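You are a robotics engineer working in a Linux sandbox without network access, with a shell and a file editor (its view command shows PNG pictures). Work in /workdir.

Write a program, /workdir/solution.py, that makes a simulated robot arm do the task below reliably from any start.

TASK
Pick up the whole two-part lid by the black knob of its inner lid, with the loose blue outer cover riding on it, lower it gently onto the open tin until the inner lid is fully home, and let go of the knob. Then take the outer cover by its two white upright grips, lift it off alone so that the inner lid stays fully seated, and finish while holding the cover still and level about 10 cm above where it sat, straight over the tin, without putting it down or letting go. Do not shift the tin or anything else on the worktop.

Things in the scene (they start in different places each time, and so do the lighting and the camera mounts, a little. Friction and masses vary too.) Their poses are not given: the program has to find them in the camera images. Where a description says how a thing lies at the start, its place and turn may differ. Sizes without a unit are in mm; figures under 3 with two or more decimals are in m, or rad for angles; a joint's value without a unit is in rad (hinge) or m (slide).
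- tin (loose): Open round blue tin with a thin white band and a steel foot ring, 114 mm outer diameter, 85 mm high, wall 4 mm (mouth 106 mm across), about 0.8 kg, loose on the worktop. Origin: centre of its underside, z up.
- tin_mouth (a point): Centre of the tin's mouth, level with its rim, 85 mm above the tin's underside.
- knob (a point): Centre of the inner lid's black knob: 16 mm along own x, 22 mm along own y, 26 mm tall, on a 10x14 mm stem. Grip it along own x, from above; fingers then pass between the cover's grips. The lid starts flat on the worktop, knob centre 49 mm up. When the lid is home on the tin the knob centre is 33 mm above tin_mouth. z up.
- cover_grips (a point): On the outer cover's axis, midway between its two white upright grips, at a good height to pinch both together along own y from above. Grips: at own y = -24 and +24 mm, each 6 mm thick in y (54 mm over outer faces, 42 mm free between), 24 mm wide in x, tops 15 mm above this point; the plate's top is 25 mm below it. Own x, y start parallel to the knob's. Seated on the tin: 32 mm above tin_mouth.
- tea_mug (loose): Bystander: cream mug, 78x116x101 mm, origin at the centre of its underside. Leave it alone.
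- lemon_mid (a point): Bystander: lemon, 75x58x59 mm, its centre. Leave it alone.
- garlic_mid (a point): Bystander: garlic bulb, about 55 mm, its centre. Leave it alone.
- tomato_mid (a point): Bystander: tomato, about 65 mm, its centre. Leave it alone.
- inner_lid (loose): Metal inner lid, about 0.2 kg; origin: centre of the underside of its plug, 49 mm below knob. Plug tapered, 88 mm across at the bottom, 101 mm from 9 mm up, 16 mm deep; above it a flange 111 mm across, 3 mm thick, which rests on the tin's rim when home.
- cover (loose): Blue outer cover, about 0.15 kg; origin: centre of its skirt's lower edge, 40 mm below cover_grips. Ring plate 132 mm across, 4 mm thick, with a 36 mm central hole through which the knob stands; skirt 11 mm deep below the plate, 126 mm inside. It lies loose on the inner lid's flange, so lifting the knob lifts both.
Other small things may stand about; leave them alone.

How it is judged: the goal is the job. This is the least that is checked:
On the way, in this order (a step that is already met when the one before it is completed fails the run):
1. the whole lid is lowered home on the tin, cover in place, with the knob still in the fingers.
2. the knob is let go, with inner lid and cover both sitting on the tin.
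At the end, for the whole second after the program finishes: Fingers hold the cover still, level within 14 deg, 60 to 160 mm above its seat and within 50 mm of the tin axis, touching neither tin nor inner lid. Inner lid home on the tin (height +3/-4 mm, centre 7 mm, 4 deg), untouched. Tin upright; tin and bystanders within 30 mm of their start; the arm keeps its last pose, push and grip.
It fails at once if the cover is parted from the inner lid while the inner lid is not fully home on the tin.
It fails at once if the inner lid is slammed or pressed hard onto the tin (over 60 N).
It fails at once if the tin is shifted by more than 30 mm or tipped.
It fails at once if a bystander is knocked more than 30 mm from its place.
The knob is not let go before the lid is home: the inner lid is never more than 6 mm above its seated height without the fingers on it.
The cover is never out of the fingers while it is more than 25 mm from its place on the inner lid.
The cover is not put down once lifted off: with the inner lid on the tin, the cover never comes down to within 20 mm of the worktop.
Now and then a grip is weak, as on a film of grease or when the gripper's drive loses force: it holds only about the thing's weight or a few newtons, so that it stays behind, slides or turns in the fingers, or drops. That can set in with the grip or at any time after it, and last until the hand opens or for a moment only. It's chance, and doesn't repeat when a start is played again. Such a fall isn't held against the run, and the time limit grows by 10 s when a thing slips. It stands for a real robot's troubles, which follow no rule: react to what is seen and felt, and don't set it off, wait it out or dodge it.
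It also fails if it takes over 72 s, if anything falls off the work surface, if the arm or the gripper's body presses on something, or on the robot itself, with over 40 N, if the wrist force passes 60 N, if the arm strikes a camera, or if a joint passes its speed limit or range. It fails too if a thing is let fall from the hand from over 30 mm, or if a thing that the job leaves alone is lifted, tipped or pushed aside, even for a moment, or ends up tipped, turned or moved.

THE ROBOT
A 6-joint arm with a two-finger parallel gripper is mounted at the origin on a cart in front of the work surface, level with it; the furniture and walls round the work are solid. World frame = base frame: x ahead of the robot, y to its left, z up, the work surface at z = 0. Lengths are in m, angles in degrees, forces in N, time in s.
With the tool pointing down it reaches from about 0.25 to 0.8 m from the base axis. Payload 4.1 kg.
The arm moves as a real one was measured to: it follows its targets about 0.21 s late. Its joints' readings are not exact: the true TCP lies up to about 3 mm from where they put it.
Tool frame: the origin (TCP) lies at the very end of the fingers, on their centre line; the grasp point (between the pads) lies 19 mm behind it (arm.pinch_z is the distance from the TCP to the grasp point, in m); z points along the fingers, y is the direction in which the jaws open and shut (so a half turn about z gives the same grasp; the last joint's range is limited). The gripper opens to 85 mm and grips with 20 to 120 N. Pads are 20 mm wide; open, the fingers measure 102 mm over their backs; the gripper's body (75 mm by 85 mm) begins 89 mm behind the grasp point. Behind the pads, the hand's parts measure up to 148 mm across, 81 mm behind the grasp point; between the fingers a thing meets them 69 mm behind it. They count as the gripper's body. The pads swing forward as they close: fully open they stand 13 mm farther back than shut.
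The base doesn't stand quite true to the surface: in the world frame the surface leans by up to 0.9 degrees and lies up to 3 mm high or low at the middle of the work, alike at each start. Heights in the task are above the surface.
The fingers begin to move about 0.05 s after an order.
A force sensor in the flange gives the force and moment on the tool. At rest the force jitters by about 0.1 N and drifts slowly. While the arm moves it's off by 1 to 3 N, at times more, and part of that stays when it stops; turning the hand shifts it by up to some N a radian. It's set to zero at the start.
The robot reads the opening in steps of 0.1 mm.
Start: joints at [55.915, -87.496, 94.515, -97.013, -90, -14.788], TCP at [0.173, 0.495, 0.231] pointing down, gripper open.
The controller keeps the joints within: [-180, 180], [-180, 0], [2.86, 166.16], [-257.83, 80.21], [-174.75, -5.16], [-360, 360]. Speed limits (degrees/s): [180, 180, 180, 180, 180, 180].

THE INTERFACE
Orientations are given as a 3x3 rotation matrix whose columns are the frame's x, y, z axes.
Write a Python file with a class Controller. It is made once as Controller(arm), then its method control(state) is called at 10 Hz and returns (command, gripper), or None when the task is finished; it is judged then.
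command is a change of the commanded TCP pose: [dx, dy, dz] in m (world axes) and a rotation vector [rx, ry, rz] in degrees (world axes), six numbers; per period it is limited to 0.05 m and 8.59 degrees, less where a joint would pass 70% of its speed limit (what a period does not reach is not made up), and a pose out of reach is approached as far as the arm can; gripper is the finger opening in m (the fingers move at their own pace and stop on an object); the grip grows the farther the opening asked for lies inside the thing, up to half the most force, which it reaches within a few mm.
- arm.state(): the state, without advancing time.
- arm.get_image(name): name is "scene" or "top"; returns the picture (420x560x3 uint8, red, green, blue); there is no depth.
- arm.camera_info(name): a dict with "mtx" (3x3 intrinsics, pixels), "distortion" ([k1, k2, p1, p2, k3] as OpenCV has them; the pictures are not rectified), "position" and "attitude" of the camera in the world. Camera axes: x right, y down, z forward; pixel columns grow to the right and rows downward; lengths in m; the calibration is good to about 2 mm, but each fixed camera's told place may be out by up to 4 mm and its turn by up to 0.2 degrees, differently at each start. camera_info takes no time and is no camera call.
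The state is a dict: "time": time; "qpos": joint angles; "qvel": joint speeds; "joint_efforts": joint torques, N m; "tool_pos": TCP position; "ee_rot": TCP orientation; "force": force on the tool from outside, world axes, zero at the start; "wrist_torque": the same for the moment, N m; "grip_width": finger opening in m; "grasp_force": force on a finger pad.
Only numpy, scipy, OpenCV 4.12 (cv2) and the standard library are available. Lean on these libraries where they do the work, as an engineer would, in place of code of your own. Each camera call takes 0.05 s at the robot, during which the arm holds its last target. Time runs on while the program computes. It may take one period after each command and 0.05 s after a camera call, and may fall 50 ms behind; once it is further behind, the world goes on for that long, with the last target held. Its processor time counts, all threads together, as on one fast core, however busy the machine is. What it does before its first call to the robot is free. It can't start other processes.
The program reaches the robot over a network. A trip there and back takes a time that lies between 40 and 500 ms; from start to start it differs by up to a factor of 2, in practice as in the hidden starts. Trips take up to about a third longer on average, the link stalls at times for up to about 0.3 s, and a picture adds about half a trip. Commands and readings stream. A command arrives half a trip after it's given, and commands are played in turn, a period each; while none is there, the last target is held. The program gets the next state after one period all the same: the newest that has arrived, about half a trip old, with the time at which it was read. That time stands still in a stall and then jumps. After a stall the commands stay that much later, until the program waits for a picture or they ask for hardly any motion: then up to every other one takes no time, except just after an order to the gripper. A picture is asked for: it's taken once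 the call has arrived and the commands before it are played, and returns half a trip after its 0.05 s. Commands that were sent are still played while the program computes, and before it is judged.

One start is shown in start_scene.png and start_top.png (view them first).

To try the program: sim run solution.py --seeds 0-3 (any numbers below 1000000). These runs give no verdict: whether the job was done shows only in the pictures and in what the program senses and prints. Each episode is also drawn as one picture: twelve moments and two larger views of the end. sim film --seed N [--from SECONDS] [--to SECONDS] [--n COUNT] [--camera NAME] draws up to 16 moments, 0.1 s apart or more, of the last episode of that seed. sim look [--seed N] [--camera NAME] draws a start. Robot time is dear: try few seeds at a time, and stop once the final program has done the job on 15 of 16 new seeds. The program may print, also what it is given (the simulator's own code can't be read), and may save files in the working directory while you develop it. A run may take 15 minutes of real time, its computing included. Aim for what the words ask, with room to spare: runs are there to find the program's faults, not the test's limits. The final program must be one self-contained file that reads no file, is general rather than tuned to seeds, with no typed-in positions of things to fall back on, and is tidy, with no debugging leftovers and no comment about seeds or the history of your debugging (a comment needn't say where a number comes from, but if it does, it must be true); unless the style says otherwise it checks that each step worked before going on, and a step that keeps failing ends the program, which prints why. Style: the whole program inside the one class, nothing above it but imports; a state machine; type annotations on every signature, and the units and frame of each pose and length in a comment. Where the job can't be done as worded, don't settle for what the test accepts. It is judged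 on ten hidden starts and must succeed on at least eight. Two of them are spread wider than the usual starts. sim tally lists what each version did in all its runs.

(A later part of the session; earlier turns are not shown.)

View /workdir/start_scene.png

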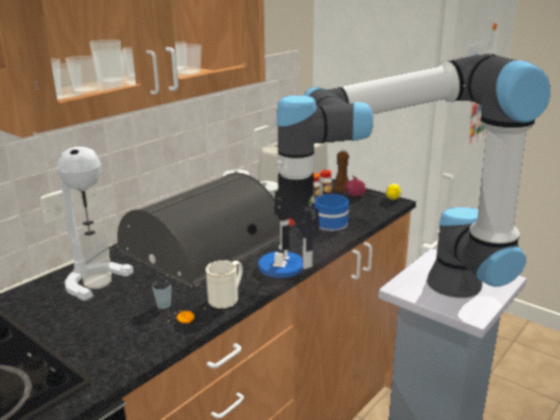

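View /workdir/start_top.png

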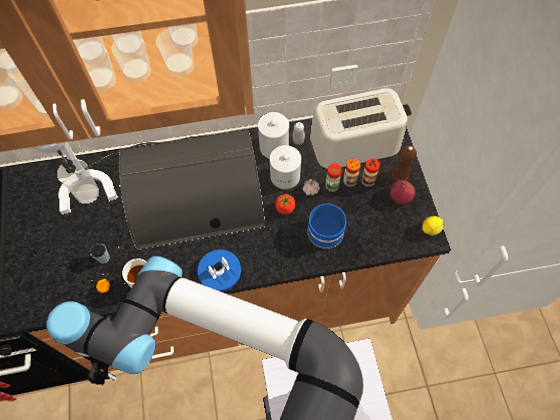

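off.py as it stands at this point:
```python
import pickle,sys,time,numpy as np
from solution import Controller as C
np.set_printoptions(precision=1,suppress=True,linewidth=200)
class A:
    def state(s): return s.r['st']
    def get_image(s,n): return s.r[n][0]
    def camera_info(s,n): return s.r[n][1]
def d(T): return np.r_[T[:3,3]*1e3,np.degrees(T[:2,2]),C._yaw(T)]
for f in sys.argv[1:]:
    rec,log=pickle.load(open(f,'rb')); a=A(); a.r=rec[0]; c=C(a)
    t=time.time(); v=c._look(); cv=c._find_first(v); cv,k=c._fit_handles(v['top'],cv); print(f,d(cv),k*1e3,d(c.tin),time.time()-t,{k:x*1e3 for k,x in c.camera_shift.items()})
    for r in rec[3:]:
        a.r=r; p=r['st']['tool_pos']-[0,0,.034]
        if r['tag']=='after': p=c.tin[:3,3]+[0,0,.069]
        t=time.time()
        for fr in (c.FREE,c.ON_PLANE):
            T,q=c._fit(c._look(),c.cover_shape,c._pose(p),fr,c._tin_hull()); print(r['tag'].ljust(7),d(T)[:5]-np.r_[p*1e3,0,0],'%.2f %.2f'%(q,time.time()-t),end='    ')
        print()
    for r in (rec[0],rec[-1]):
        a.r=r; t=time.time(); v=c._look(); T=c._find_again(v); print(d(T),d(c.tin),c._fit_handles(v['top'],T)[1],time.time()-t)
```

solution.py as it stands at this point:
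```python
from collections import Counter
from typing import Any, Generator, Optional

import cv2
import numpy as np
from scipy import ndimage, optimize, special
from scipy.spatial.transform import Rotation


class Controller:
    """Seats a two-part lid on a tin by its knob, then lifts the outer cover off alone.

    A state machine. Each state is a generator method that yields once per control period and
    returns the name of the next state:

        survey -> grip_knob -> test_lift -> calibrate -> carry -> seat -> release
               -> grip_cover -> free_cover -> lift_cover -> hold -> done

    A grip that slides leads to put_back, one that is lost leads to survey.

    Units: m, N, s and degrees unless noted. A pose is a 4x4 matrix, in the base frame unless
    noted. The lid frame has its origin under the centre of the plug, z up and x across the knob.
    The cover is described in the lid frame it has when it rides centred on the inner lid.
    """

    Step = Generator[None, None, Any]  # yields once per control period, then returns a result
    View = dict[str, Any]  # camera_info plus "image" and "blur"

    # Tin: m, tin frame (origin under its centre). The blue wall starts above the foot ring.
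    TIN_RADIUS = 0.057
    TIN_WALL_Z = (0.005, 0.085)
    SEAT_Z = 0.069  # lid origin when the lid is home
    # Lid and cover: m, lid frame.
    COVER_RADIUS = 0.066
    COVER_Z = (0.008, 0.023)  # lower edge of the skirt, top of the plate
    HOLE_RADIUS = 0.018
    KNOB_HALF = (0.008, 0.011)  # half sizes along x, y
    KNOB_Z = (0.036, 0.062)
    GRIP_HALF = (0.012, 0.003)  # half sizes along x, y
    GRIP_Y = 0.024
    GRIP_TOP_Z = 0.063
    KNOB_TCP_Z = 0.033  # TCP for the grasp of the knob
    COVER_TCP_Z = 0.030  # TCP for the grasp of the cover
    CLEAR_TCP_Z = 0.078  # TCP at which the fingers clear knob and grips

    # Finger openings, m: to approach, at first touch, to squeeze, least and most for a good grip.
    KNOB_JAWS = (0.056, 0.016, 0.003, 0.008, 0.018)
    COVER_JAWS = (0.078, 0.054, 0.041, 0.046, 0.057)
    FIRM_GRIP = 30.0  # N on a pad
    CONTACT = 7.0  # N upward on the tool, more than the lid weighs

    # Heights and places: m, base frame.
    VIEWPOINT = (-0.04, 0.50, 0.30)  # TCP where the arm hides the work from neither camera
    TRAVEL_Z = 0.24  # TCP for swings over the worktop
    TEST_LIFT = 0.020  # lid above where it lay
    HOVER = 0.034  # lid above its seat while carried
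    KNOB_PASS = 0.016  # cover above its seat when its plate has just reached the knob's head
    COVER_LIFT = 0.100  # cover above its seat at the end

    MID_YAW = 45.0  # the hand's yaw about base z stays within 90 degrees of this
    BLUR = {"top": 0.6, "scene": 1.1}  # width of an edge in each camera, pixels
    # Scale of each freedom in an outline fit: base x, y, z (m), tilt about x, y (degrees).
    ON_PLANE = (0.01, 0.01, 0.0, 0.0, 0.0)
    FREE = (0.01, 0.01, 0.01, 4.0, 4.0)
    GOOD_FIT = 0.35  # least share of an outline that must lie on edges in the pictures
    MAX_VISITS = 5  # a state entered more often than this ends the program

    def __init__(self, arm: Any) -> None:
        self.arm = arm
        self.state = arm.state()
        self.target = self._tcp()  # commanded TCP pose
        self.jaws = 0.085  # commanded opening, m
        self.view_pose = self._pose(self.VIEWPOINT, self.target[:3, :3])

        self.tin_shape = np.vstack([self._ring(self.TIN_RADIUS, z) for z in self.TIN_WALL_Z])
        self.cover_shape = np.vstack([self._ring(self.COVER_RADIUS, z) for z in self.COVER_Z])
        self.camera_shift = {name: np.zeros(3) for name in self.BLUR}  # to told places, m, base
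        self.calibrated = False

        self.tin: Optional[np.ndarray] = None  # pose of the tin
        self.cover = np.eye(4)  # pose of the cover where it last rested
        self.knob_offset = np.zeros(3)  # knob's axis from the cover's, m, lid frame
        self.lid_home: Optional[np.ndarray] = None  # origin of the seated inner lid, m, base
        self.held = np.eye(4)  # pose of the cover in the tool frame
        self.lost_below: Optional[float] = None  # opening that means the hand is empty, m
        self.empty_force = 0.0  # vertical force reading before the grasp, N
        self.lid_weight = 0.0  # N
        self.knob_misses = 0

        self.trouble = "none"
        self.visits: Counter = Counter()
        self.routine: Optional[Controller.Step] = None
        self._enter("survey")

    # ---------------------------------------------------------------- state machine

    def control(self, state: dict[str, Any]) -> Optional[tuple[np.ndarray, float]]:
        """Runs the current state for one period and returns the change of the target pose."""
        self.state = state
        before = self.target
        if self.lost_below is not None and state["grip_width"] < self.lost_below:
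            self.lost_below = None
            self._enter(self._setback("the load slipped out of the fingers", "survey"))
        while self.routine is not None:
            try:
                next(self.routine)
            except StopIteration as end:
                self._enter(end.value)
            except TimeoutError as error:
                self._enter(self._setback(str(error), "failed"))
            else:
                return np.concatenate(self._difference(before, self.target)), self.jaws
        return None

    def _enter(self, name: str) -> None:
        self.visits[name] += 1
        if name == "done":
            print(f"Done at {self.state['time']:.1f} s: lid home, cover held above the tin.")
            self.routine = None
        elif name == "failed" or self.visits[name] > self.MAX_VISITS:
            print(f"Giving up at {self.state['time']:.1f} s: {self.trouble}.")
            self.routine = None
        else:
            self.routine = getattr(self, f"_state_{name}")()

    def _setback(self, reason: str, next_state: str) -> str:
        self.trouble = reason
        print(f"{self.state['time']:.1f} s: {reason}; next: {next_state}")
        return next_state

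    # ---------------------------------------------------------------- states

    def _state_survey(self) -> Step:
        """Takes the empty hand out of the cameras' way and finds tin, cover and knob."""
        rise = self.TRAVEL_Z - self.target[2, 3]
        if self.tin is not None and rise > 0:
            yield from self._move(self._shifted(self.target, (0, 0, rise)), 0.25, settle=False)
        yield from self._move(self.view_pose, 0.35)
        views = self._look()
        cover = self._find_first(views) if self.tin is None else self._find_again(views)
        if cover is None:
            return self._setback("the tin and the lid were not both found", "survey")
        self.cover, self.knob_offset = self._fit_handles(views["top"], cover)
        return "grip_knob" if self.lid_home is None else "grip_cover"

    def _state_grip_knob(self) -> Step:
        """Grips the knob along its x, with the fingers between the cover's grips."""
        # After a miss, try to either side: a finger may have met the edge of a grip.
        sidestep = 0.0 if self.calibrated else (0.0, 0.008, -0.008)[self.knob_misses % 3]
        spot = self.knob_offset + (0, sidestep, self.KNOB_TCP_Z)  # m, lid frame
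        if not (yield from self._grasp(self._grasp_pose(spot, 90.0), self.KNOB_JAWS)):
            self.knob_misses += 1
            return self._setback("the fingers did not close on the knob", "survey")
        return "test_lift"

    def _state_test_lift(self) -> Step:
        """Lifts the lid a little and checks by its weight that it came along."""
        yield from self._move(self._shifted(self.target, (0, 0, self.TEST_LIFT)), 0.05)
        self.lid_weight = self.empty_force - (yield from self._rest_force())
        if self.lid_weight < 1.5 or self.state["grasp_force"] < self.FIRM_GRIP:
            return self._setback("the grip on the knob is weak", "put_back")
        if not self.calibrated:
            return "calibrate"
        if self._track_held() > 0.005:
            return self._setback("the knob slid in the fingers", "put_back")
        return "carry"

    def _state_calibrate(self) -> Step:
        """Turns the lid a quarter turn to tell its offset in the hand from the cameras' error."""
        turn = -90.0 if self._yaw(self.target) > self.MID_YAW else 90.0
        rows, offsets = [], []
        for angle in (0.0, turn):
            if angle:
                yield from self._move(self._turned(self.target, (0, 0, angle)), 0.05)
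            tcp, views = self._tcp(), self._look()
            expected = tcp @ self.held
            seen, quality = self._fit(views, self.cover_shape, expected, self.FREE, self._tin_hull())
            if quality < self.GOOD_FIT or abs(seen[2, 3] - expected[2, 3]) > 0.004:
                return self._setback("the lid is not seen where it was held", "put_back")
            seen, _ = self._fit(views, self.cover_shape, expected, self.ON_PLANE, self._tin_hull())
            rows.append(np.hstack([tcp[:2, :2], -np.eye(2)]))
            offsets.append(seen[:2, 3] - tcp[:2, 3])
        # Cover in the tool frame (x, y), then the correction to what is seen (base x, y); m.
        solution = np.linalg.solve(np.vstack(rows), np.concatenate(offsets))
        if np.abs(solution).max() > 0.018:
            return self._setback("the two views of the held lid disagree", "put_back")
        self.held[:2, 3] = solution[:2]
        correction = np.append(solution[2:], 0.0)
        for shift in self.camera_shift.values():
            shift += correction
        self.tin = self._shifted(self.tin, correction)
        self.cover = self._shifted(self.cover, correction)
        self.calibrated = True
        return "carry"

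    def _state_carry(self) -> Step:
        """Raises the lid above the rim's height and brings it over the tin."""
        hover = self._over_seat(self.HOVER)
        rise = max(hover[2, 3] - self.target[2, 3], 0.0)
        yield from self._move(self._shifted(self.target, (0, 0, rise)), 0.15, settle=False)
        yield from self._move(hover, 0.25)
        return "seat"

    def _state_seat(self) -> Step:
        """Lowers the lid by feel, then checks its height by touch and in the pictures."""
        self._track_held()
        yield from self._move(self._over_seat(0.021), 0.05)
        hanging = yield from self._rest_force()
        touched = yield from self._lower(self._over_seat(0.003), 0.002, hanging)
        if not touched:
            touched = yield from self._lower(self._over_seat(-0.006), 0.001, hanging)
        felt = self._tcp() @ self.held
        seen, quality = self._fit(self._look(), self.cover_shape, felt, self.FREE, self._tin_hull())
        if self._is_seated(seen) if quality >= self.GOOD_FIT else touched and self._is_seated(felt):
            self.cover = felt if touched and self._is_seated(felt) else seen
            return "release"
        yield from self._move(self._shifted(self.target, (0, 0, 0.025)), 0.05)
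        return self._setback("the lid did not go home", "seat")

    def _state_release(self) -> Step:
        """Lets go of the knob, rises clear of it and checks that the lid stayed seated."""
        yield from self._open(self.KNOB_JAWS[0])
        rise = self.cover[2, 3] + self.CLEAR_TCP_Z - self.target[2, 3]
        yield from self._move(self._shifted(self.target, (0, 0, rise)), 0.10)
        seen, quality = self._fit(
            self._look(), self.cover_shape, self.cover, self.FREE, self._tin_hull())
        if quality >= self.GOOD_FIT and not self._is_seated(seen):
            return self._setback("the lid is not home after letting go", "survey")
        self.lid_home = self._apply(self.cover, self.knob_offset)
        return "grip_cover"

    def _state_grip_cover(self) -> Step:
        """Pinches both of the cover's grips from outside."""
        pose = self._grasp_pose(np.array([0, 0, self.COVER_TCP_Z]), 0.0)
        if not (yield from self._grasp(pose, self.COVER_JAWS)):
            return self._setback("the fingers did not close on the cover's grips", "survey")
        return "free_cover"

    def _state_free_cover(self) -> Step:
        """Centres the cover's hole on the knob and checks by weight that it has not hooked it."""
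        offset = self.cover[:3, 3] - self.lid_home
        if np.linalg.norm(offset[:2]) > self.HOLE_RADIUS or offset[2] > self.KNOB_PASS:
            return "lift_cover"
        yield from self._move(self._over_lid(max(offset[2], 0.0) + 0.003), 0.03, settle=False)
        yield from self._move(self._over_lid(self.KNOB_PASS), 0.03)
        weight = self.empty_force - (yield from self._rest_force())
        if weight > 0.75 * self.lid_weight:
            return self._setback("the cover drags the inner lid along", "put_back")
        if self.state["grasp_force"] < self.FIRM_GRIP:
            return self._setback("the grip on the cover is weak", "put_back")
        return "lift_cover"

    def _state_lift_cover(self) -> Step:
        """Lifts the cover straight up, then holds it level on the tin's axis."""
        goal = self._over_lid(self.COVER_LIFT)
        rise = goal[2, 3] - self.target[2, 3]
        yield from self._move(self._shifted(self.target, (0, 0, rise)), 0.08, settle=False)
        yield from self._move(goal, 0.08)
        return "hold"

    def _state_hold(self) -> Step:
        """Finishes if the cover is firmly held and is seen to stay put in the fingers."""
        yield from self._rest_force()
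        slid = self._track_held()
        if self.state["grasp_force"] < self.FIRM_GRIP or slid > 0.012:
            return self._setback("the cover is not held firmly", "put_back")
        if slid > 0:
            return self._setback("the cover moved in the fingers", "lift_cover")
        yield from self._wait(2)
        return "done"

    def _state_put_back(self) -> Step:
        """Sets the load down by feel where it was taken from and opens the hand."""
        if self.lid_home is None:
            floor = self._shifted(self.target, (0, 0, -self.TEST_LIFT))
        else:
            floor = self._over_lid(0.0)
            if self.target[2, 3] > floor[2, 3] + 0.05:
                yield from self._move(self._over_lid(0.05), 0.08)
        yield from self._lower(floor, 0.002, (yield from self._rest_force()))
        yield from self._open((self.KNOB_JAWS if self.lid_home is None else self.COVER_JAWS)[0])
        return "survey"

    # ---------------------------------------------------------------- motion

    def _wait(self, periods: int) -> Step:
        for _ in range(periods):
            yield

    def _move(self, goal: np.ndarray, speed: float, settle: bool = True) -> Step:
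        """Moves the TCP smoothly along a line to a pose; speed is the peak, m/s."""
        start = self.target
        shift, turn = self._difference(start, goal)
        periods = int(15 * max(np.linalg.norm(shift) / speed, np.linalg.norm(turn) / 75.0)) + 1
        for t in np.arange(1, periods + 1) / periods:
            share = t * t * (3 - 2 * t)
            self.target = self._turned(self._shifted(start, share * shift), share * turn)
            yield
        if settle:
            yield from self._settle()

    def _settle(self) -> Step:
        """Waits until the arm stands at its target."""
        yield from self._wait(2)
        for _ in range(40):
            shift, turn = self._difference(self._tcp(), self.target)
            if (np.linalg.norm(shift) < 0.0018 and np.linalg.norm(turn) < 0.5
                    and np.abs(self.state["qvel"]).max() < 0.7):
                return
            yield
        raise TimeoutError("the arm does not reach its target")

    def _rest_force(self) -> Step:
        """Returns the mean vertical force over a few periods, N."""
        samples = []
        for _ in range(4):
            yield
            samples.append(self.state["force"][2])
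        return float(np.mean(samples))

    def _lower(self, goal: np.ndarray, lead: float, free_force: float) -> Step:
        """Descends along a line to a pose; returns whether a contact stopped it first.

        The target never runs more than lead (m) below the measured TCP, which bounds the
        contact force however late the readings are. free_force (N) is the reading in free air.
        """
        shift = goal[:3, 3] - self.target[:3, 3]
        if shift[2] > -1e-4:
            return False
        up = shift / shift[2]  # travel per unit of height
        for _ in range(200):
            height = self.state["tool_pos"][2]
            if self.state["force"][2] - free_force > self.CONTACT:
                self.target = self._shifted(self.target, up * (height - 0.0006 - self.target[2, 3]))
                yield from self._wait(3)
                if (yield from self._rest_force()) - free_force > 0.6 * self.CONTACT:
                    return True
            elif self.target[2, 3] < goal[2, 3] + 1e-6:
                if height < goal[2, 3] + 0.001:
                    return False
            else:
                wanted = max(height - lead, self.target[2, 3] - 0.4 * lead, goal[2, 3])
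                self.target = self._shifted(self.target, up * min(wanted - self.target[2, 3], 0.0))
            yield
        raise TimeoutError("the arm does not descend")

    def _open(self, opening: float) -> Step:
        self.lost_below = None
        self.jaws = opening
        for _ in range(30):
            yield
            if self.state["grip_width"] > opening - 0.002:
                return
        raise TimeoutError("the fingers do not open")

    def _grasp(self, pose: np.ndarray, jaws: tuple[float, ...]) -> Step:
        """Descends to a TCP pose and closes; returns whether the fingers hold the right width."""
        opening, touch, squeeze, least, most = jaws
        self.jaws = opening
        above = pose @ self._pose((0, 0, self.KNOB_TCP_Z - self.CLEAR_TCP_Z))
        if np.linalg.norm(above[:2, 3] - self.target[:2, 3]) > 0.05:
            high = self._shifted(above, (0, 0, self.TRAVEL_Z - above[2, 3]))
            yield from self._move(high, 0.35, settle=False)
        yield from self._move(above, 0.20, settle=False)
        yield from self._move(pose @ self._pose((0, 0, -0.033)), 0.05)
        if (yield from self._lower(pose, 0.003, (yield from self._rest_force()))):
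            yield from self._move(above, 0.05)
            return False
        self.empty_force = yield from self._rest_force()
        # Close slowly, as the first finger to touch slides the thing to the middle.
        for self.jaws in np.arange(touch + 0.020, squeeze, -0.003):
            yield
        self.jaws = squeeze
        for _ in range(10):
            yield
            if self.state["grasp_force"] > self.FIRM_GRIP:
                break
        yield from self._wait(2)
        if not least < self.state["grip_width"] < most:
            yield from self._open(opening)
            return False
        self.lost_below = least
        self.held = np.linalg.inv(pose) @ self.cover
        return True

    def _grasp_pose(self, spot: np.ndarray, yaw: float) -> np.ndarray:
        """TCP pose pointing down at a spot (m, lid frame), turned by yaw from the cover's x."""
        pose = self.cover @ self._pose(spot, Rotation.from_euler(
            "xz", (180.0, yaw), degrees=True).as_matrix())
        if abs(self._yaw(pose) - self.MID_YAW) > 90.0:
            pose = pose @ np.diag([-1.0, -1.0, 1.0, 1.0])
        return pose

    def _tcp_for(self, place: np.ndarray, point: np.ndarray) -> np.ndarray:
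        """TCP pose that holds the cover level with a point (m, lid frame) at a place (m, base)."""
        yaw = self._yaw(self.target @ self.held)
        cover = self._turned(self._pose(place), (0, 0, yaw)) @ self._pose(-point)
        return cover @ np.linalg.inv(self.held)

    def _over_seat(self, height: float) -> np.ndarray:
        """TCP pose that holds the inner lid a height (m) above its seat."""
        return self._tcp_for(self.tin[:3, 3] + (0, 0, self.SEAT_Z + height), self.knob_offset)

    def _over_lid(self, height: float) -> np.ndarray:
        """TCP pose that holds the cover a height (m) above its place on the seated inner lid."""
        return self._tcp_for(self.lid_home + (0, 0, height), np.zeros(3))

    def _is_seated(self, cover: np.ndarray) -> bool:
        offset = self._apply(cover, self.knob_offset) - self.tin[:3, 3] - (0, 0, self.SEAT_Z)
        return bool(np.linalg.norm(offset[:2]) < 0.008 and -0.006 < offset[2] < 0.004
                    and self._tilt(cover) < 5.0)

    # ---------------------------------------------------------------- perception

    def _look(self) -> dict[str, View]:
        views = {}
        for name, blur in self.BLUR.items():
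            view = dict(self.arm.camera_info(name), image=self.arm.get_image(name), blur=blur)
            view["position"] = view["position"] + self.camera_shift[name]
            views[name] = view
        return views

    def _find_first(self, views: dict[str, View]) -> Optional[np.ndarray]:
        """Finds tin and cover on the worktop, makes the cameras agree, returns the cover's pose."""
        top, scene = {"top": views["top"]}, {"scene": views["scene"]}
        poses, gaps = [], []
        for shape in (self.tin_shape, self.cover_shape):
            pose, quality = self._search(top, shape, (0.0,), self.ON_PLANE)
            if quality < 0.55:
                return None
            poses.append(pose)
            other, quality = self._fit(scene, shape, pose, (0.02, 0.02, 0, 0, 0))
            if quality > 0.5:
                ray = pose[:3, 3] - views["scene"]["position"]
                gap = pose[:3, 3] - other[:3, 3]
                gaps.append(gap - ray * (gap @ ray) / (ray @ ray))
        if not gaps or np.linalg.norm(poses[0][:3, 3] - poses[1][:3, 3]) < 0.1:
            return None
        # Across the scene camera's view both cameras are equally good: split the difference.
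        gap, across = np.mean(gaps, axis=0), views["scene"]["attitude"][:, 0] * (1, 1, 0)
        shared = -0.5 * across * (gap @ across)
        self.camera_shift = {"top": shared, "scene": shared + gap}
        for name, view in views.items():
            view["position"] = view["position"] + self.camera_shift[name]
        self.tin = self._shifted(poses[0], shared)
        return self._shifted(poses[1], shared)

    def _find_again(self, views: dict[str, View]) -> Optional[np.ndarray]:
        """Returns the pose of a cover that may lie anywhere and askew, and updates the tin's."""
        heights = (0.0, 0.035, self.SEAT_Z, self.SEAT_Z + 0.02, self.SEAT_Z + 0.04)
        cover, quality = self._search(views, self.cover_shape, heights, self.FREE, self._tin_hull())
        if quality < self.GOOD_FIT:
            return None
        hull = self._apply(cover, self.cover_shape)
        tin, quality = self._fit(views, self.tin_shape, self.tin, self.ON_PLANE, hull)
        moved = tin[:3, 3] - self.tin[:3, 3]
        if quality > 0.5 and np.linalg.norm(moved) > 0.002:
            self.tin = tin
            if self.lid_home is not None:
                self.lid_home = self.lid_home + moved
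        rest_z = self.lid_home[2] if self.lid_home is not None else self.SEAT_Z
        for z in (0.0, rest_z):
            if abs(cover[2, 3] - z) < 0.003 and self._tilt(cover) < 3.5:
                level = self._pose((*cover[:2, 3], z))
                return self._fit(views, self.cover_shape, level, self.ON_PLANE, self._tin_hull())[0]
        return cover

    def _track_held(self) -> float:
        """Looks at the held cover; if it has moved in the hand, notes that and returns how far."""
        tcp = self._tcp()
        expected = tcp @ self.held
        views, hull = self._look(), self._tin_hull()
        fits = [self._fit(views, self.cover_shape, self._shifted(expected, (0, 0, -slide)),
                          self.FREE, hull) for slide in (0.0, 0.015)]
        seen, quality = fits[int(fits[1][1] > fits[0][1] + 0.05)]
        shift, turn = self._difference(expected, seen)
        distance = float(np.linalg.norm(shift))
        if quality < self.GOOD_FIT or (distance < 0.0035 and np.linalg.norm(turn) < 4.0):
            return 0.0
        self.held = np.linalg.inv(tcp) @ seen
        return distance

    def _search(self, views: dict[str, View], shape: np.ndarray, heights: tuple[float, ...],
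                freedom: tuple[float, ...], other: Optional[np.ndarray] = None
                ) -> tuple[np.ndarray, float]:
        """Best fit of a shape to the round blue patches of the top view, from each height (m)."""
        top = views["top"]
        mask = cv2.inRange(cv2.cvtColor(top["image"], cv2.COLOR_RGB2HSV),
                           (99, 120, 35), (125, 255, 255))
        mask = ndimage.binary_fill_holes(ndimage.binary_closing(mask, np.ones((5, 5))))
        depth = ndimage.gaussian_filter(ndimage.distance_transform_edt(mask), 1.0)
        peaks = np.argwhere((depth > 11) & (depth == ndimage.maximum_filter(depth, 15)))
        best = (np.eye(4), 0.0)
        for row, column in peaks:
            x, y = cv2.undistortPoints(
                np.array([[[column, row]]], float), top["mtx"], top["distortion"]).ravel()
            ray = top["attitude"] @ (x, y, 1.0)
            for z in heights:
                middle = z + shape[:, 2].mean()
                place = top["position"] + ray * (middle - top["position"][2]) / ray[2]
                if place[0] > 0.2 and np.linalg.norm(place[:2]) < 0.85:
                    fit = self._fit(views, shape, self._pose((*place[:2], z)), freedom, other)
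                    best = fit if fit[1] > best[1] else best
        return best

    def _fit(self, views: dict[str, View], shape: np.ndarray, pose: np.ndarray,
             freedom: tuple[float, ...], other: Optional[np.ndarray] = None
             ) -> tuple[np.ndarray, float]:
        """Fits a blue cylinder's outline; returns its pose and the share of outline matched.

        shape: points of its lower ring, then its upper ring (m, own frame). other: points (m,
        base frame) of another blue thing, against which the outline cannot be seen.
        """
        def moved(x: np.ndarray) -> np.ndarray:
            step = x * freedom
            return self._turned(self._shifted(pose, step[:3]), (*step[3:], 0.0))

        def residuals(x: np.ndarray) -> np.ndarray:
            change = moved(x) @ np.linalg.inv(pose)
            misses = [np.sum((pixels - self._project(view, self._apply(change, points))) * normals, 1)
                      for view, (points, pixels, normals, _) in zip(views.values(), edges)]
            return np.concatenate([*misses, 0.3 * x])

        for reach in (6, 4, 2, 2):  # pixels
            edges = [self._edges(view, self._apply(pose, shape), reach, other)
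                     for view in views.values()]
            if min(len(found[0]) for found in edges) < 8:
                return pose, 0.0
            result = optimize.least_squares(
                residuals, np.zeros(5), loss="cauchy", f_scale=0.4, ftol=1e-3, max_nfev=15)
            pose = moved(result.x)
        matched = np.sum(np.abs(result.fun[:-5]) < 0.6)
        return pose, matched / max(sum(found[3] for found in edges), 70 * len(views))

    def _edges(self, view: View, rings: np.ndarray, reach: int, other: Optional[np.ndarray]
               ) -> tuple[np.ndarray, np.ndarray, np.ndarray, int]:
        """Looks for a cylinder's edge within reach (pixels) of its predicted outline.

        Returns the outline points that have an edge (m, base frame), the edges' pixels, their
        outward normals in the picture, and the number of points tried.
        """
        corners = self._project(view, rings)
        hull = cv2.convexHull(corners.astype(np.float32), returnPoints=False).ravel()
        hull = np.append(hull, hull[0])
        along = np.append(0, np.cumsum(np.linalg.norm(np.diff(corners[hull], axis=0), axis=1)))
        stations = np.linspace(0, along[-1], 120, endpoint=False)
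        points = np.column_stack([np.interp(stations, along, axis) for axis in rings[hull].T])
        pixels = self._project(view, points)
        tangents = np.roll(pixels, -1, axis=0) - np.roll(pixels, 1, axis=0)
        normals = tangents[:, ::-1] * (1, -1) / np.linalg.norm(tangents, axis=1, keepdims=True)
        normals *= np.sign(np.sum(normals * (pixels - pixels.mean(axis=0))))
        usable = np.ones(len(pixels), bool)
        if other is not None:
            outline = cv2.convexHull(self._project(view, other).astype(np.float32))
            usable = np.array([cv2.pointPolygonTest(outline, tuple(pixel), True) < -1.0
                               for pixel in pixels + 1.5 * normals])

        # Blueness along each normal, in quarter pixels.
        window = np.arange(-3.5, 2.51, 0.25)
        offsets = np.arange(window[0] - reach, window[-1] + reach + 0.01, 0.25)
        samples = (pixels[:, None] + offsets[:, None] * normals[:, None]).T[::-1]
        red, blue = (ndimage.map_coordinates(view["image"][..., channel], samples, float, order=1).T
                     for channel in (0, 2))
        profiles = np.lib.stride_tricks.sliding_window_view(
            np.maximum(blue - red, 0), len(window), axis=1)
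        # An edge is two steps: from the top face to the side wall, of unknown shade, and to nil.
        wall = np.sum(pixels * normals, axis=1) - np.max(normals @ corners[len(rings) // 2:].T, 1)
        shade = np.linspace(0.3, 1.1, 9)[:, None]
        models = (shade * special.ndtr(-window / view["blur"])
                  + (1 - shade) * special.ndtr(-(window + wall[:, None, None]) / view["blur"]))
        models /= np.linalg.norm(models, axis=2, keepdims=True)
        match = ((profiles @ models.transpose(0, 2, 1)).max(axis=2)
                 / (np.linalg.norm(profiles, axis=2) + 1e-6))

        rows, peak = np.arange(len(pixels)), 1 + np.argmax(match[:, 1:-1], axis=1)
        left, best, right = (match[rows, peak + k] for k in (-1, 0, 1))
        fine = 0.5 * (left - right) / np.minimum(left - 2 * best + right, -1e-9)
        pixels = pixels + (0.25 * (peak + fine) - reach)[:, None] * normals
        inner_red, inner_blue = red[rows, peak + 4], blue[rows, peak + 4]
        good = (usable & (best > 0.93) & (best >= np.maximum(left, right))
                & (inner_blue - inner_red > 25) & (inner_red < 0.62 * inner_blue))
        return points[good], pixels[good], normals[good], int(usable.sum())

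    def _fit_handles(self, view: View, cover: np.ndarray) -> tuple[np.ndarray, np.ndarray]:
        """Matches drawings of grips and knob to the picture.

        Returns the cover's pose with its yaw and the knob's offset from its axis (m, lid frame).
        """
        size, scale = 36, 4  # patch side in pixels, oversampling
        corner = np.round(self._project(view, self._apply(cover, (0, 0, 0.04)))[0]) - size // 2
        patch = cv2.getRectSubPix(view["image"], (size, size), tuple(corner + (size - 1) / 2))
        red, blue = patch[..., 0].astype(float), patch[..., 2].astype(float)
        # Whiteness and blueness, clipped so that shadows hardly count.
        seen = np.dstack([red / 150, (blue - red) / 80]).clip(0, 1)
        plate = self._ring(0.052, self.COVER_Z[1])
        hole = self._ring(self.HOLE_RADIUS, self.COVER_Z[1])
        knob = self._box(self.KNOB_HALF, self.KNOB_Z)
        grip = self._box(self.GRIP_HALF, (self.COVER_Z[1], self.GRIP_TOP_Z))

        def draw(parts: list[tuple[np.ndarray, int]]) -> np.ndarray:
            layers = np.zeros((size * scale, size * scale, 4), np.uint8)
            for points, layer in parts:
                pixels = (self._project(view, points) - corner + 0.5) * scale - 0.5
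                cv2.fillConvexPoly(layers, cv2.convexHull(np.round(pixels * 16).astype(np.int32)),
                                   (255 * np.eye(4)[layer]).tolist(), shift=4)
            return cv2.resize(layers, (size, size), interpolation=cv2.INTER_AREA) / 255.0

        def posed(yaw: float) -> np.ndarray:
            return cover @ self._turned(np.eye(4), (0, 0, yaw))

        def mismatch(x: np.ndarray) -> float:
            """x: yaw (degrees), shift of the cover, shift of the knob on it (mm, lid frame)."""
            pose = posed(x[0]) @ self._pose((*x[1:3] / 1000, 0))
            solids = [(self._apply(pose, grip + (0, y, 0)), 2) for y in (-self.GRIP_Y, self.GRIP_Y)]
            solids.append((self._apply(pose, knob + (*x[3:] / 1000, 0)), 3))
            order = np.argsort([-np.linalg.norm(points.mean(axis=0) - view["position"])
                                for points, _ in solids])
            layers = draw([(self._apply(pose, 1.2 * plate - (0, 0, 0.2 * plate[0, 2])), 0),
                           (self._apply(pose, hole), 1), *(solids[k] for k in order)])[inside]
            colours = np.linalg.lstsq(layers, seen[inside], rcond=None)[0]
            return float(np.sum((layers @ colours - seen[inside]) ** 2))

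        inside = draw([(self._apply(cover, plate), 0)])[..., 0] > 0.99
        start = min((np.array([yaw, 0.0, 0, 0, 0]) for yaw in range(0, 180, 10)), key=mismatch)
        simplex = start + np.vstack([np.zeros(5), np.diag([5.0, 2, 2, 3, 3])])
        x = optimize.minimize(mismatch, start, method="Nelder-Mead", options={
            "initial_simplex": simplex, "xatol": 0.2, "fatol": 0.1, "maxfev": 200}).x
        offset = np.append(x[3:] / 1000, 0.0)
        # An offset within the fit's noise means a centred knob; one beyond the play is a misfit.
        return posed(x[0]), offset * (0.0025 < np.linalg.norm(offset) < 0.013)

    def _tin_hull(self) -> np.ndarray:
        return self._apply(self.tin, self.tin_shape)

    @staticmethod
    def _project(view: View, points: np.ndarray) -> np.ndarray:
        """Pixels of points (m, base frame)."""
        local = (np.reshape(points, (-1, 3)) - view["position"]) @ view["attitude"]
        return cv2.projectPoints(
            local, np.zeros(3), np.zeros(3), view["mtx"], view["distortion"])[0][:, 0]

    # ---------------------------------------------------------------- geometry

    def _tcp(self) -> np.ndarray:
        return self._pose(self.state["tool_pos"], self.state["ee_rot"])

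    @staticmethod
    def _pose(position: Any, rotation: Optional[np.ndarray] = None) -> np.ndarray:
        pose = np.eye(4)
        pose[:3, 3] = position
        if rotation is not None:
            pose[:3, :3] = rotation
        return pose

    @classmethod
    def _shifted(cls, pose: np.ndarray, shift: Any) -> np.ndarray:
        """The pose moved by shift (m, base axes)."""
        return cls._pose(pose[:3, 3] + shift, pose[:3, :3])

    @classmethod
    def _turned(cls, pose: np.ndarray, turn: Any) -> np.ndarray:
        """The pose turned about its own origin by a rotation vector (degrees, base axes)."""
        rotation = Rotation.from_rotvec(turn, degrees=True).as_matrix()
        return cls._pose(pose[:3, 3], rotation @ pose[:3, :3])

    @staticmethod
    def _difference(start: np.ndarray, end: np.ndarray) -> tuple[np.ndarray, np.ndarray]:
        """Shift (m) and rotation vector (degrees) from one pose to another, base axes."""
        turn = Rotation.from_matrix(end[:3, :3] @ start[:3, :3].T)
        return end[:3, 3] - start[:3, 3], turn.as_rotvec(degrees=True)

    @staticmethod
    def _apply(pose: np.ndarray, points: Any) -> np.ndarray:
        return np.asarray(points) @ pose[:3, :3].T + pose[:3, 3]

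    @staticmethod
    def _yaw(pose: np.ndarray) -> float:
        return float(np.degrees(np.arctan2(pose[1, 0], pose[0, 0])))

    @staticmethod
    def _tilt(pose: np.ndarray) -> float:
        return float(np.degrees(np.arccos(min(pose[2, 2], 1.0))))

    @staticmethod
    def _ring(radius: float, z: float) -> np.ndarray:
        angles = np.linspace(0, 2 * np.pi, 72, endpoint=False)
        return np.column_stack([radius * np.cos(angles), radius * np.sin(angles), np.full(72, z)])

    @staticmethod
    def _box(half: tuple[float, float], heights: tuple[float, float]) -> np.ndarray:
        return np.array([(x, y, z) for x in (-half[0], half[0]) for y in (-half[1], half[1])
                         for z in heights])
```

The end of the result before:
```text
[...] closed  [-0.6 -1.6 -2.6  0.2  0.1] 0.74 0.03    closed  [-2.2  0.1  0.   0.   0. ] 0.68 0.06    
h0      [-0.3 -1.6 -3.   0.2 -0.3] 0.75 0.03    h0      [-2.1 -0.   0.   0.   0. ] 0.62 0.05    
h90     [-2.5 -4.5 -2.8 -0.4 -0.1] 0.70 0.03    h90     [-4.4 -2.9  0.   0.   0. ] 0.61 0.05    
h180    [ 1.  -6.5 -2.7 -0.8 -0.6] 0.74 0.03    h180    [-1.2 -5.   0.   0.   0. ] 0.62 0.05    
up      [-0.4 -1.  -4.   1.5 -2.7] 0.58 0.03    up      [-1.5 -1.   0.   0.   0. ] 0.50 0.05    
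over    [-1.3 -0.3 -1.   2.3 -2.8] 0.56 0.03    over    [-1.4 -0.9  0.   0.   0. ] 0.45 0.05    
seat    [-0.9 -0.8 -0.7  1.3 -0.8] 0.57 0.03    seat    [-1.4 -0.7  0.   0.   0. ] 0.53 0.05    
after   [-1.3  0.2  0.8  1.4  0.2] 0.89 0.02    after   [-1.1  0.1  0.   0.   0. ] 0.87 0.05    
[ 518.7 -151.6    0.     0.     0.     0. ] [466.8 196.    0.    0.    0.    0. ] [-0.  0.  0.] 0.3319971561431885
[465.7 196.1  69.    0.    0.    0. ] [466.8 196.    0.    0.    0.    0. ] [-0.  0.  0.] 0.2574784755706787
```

```bash
cd /workdir; cat > off2.py <<'E'
exec(open('off.py').read().split('for f in')[0])
import cv2
ims=[]
for f in sys.argv[1:]:
    rec,log=pickle.load(open(f,'rb')); a=A(); a.r=rec[0]; c=C(a)
    v=c._look(); cv=c._find_first(v)
    def res(view,shape,T,other=None):
        P,e,n,_=c._edges(view,c._apply(T,shape),2,other); r=np.sum((e-c._project(view,P))*n,1)
        ang=(np.degrees(np.arctan2(-n[:,1],n[:,0]))+22.5)%360//45
        return np.array([np.median(r[ang==k]) if (ang==k).any() else np.nan for k in range(8)]),e
    np.set_printoptions(precision=2)
    def show(view,shape,T,e):
        u=np.round(c._project(view,T[:3,3]+[0,0,shape[:,2].mean()])[0]).astype(int)-32
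        im=cv2.resize(view['image'][u[1]:u[1]+64,u[0]:u[0]+64,::-1],None,fx=7,fy=7,interpolation=0)
        for p in c._project(view,c._apply(T,shape)): cv2.circle(im,tuple(((p-u+.5)*7).astype(int)),1,(0,255,0),-1)
        for p in e: cv2.circle(im,tuple(((p-u+.5)*7).astype(int)),1,(0,0,255),-1)
        return im
    for nm,sh,T in(('tin',c.tin_shape,c.tin),('cover',c.cover_shape,cv)):
        for k in v:
            T2,q=c._fit({k:v[k]},sh,T,c.ON_PLANE); print(nm,k,'R,UR,U,UL,L,DL,D,DR',res(v[k],sh,T2)[0],d(T2)[:2]-d(T)[:2])
    row=[]
    for r in rec[3:]:
        a.r=r; p=r['st']['tool_pos']-[0,0,.034]
        if r['tag']=='after': p=c.tin[:3,3]+[0,0,.069]
        v=c._look()
        T,q=c._fit(v,c.cover_shape,c._pose(p),(.01,.01,.01,0,0),c._tin_hull()); print(r['tag'].ljust(7),d(T)[:3]-p*1e3,'%.2f'%q,res(v['scene'],c.cover_shape,T,c._tin_hull())[0])
        if r['tag'] in('over','after'):
            row+=[show(v[k],c.cover_shape,T,res(v[k],c.cover_shape,T,c._tin_hull())[1]) for k in v]
    ims.append(np.hstack(row))
cv2.imwrite('a.png',np.vstack(ims))
E
python off2.py data/q*
```

View /workdir/a.png

```text
tin top R,UR,U,UL,L,DL,D,DR [-0.65  0.24  0.05  0.14  0.17  0.18  0.02  0.4 ] [-0. -0.]
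tin scene R,UR,U,UL,L,DL,D,DR [-0.45 -0.05 -1.21 -0.93 -0.32 -0.06 -0.1  -0.29] [-0.33  0.12]
cover top R,UR,U,UL,L,DL,D,DR [-0.38 -0.2  -0.21 -0.24 -0.16 -0.37 -0.21 -0.67] [0. 0.]
cover scene R,UR,U,UL,L,DL,D,DR [-0.39  0.   -0.03 -0.4  -0.17  0.02 -0.08 -0.2 ] [ 0.4  -0.13]
closed  [ 0.59 -0.35 -0.75] 0.70 [-0.37 -0.01 -0.06 -0.35 -0.11 -0.04 -0.12 -0.21]
h0      [ 0.65 -0.33 -0.98] 0.70 [-0.32 -0.02 -0.07 -0.3  -0.19 -0.06 -0.04 -0.25]
h90     [ 2.87  8.8  -1.13] 0.60 [-0.19  0.06  0.05 -0.13 -0.22  0.05  0.03 -0.26]
h180    [-5.94 11.13 -1.17] 0.72 [-0.15  0.01  0.   -0.04 -0.28 -0.07  0.04 -0.16]
up      [ 0.7  -0.63  0.25] 0.59 [  nan -0.62 -0.56 -0.84 -0.16 -0.21 -0.05 -0.06]
over    [ 2.92 -0.48 -5.7 ] 0.48 [-0.12  0.37 -0.14 -0.42 -1.1  -1.76   nan -0.91]
seat    [ 1.81 -0.09 -2.43] 0.46 [-0.21  0.18 -0.19 -0.56 -1.3  -1.1    nan -0.55]
after   [ 0.96 -0.13 -3.02] 0.71 [-0.65  0.18  0.   -0.3  -1.2  -1.29   nan -0.81]
tin top R,UR,U,UL,L,DL,D,DR [0.13 0.2  0.19 0.24 0.38 0.45 0.12 0.33] [-0. -0.]
tin scene R,UR,U,UL,L,DL,D,DR [ 0.21  0.29 -0.1   0.18  0.02  0.08  0.05 -0.04] [ 1.24 -2.08]
cover top R,UR,U,UL,L,DL,D,DR [-0.12 -0.18 -0.22 -0.19 -0.15 -0.55 -0.12 -0.28] [-0. -0.]
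cover scene R,UR,U,UL,L,DL,D,DR [-0.19  0.09 -0.07 -0.14 -0.04  0.02  0.04 -0.14] [-1.3   2.47]
closed  [-0.51 -1.59 -2.63] 0.75 [ 0.29  0.04 -0.04 -0.    0.04  0.05  0.03 -0.04]
h0      [-0.27 -1.7  -2.84] 0.75 [ 0.15 -0.12 -0.12 -0.13 -0.01  0.03 -0.09 -0.02]
h90     [-2.63 -4.52 -2.79] 0.70 [ 0.12 -0.16  0.14  0.06 -0.04 -0.02  0.    0.02]
h180    [ 0.52 -6.54 -2.59] 0.74 [ 0.13 -0.35  0.23  0.03 -0.1  -0.27  0.01  0.04]
up      [-1.12 -1.24 -0.68] 0.48 [-1.49 -1.58 -1.39 -1.07 -0.8  -0.96 -0.01 -1.14]
over    [-0.09 -0.96 -3.53] 0.50 [-0.21  0.43 -0.33  0.16 -0.47 -0.95   nan -0.77]
seat    [-0.58 -1.   -1.58] 0.55 [-0.33 -0.02  0.03  0.02 -0.16 -0.3    nan -0.4 ]
after   [-1.28  0.2   0.39] 0.87 [-0.5   0.08  0.16  0.02  0.16 -0.     nan -0.31]
```

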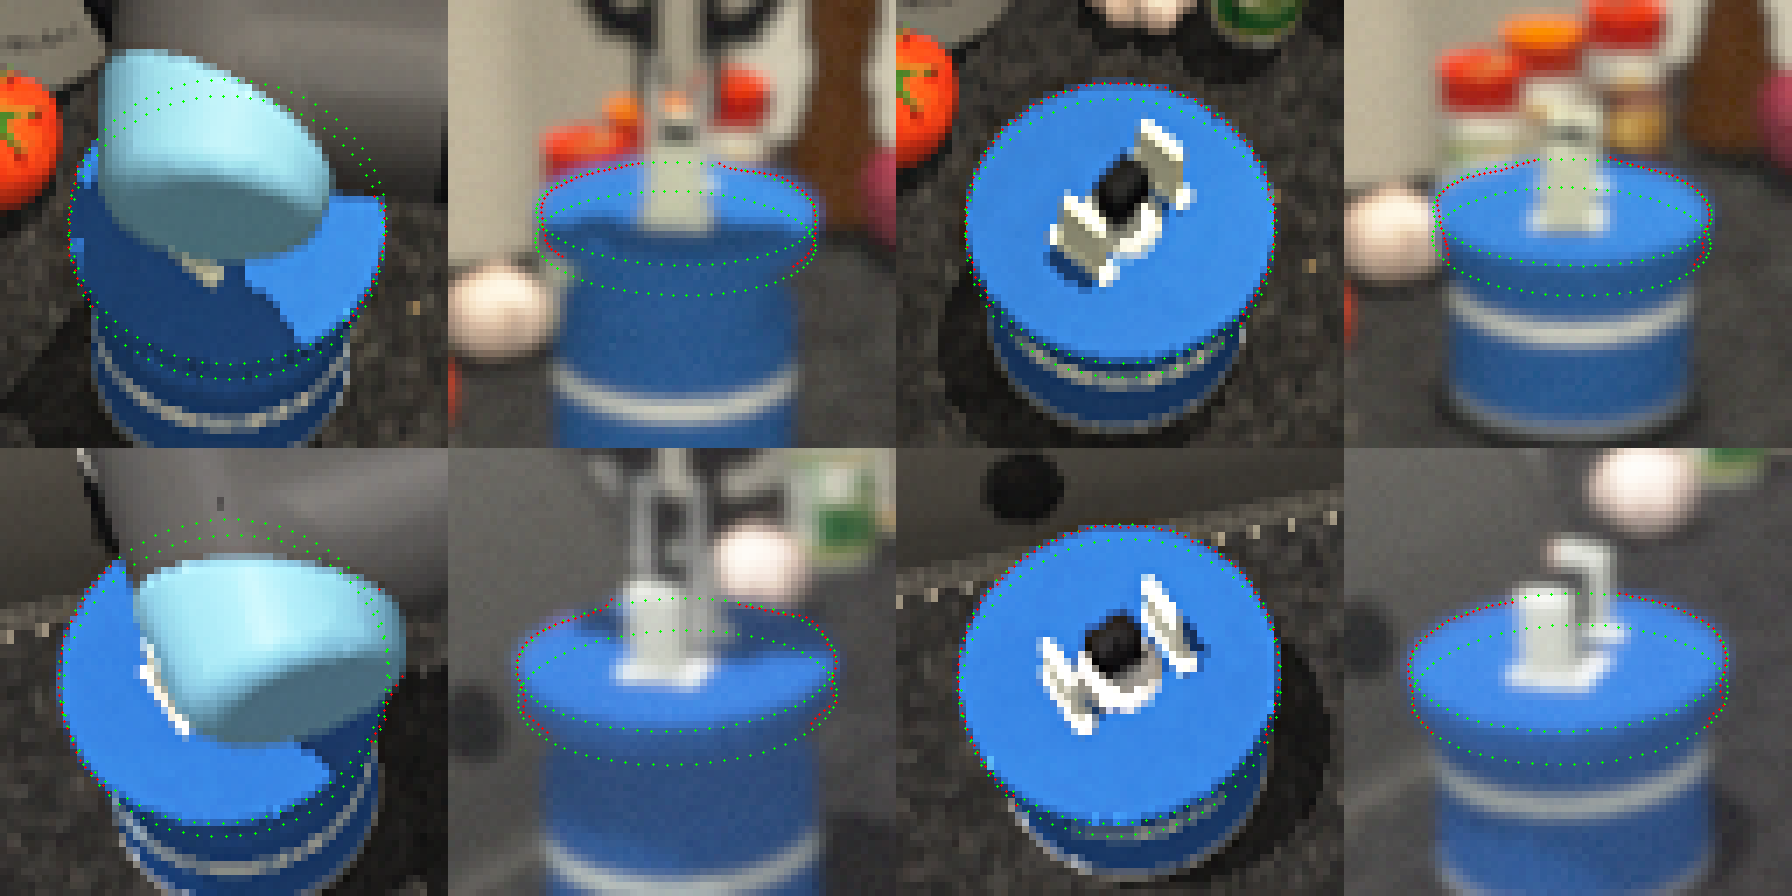

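```bash
cd /workdir; python - <<'E'
s=open('solution.py').read()
s=s.replace("""        profiles = np.lib.stride_tricks.sliding_window_view(
            np.maximum(blue - red, 0), len(window), axis=1)
""","""        profiles = np.lib.stride_tricks.sliding_window_view(blue - red, len(window), axis=1)
        profiles = profiles - profiles.mean(axis=2, keepdims=True)
""")
s=s.replace("of unknown shade, and to nil.","of unknown shade, and off it.")
s=s.replace("""        models /= np.linalg.norm(models, axis=2, keepdims=True)
        match = ((profiles @ models.transpose(0, 2, 1)).max(axis=2)
                 / (np.linalg.norm(profiles, axis=2) + 1e-6))
""","""        models -= models.mean(axis=2, keepdims=True)
        models /= np.linalg.norm(models, axis=2, keepdims=True)
        match = ((profiles @ models.transpose(0, 2, 1)).max(axis=2)
                 / np.sqrt(np.sum(profiles ** 2, axis=2) + 400.0))  # the floor mutes faint edges
""")
s=s.replace("(best > 0.93)","(best > 0.85)")
s=s.replace("""        good = (usable""","""        outer = blue[rows, peak + len(window) - 1] - red[rows, peak + len(window) - 1]
        good = (usable""").replace("& (inner_blue - inner_red > 25) &","& (inner_blue - inner_red > np.maximum(25, 2.5 * outer))\n                &")
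open('solution.py','w').write(s)
E
python off2.py data/q*; python off.py data/q*
```

```text
tin top R,UR,U,UL,L,DL,D,DR [0.31 0.35 0.14 0.2  0.27 0.23 0.13 0.61] [0.   0.02]
tin scene R,UR,U,UL,L,DL,D,DR [-0.23  0.22 -0.58 -0.47 -0.12 -0.1  -0.15 -0.26] [-0.39  0.21]
cover top R,UR,U,UL,L,DL,D,DR [-0.25 -0.12 -0.13 -0.17 -0.09 -0.21 -0.1  -0.11] [0. 0.]
cover scene R,UR,U,UL,L,DL,D,DR [-0.31  0.13  0.09 -0.15 -0.01  0.11 -0.   -0.12] [ 0.38 -0.19]
closed  [ 0.24 -0.   -0.36] 0.71 [-0.22  0.06  0.03 -0.13  0.09  0.1  -0.05 -0.07]
h0      [ 0.31  0.02 -0.58] 0.71 [-0.2   0.05  0.03 -0.19 -0.02 -0.01  0.01 -0.18]
h90     [ 2.56  9.13 -0.75] 0.62 [-0.1   0.13  0.16 -0.01 -0.05  0.06  0.1  -0.2 ]
h180    [-6.26 11.45 -0.75] 0.74 [-0.11  0.07  0.17  0.1  -0.07 -0.05  0.1  -0.07]
up      [ 0.5  -0.28  0.08] 0.64 [  nan -0.4  -0.34 -0.57 -0.09 -0.08 -0.03 -0.08]
over    [ 1.42  0.28 -1.99] 0.60 [-0.03  0.02 -0.06 -0.41 -0.44 -0.6    nan -0.25]
seat    [ 0.8   0.48 -1.17] 0.54 [-0.21  0.02 -0.   -0.4  -0.67 -0.51   nan -0.29]
after   [ 0.44 -0.03 -1.73] 0.81 [-0.58  0.02  0.1  -0.24 -0.59 -0.45   nan -0.46]
tin top R,UR,U,UL,L,DL,D,DR [0.24 0.3  0.3  0.42 0.53 0.58 0.24 0.37] [-0.   -0.02]
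tin scene R,UR,U,UL,L,DL,D,DR [ 0.22  0.26 -0.08  0.24  0.08  0.02  0.05  0.01] [ 1.48 -2.47]
cover top R,UR,U,UL,L,DL,D,DR [-0.09 -0.1  -0.12 -0.1  -0.07 -0.39  0.01 -0.13] [ 0. -0.]
cover scene R,UR,U,UL,L,DL,D,DR [-0.22  0.14  0.   -0.12 -0.07  0.07  0.07 -0.25] [-1.5   2.89]
closed  [-0.94 -1.15 -2.5 ] 0.72 [ 0.37  0.12  0.14  0.04  0.09  0.14  0.12 -0.01]
h0      [-0.89 -1.12 -2.56] 0.71 [ 0.21 -0.02  0.09  0.18  0.03  0.16  0.01  0.06]
h90     [-3.02 -4.2  -2.81] 0.69 [ 0.23 -0.05  0.27  0.43  0.   -0.03  0.06  0.06]
h180    [ 0.12 -6.15 -2.56] 0.70 [ 0.25 -0.21  0.67  0.36 -0.13 -0.12  0.03  0.07]
up      [-0.64 -1.13 -2.08] 0.68 [-0.23 -0.63 -0.4   0.04 -0.43 -0.23 -0.11 -0.42]
over    [-0.65 -0.82 -2.23] 0.50 [-0.34  0.13 -0.17  0.03 -0.23 -0.54   nan -0.82]
seat    [-0.74 -0.77 -1.44] 0.55 [-0.42 -0.05 -0.    0.01 -0.15 -0.21   nan -0.54]
after   [-1.1   0.22  0.42] 0.87 [-0.46  0.07  0.12 -0.03  0.11  0.02   nan -0.5 ]
data/q133363.pkl [464.  212.7   0.    0.    0.   32.4] [-0. -0.  0.] [528.6 -59.5   0.    0.    0.    0. ] 0.2095332145690918 {'top': array([ 0.6,  0.4, -0. ]), 'scene': array([-0.7, -0.2, -0.5])}
closed  [ 0.1 -0.1 -0.3  0.5  0.4] 0.70 0.03    closed  [0.1 0.2 0.  0.  0. ] 0.70 0.05    
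h0      [ 0.2 -0.  -0.6  0.4  0.3] 0.71 0.03    h0      [-0.   0.3  0.   0.   0. ] 0.70 0.06    
h90     [ 2.6  9.  -0.6  0.1  0.6] 0.62 0.04    h90     [2.1 9.5 0.  0.  0. ] 0.61 0.07    
h180    [-6.2 11.3 -0.7 -0.3  0.4] 0.73 0.04    h180    [-6.7 11.8  0.   0.   0. ] 0.73 0.07    
up      [-0.  -0.3 -0.4  1.2 -0.1] 0.68 0.03    up      [ 0.6 -0.3  0.   0.   0. ] 0.64 0.06    
over    [ 0.9  1.  -0.8  0.6 -1.7] 0.60 0.03    over    [-0.1  1.2  0.   0.   0. ] 0.57 0.06    
seat    [ 1.   0.1 -1.5  1.7  0.6] 0.54 0.03    seat    [0.4 0.8 0.  0.  0. ] 0.49 0.05    
after   [ 0.6 -0.2 -1.6  1.7  0.3] 0.81 0.03    after   [-0.4  0.5  0.   0.   0. ] 0.77 0.05    
[464.2 212.6   0.    0.    0.    0. ] [528.6 -59.5   0.    0.    0.    0. ] [-0. -0.  0.] 0.3668508529663086
[528.2 -59.1  69.    0.    0.    0. ] [528.6 -59.5   0.    0.    0.    0. ] [-0.  0.  0.] 0.2438361644744873
data/q135574.pkl [ 518.7 -152.     0.     0.     0.    21.8] [-1.2  2.4  0. ] [466.9 196.    0.    0.    0.    0. ] 0.19321250915527344 {'top': array([-3.7, -2.7, -0. ]), 'scene': array([4.9, 1.2, 4.1])}
closed  [-0.9 -1.3 -2.4 -0.   0.5] 0.74 0.03    closed  [-2.4  0.2  0.   0.   0. ] 0.67 0.06    
h0      [-0.8 -1.1 -2.4 -0.4  0.1] 0.71 0.03    h0      [-2.5  0.3  0.   0.   0. ] 0.66 0.06    
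h90     [-2.6 -4.4 -2.4 -0.9  0.3] 0.70 0.03    h90     [-4.5 -2.9  0.   0.   0. ] 0.58 0.06    
h180    [ 0.7 -6.1 -2.1 -1.5 -0.2] 0.75 0.03    h180    [-1.3 -4.8  0.   0.   0. ] 0.64 0.06    
up      [-0.4 -1.  -2.8  0.  -1.1] 0.71 0.03    up      [-2.  -0.3  0.   0.   0. ] 0.64 0.06    
over    [-1.3 -0.5 -0.7  2.1 -1.6] 0.55 0.03    over    [-1.3 -0.7  0.   0.   0. ] 0.47 0.06    
seat    [-0.9 -0.6 -0.6  1.3 -0.6] 0.56 0.03    seat    [-1.4 -0.5  0.   0.   0. ] 0.55 0.06    
after   [-1.2  0.2  0.8  1.4  0.2] 0.89 0.03    after   [-0.9  0.1  0.   0.   0. ] 0.87 0.06    
[ 518.6 -151.6    0.     0.     0.     0. ] [466.9 196.    0.    0.    0.    0. ] [-0.  0.  0.] 0.33635473251342773
[466.  196.1  69.    0.    0.    0. ] [466.9 196.    0.    0.    0.    0. ] [-0.  0.  0.] 0.3028604984283447
```

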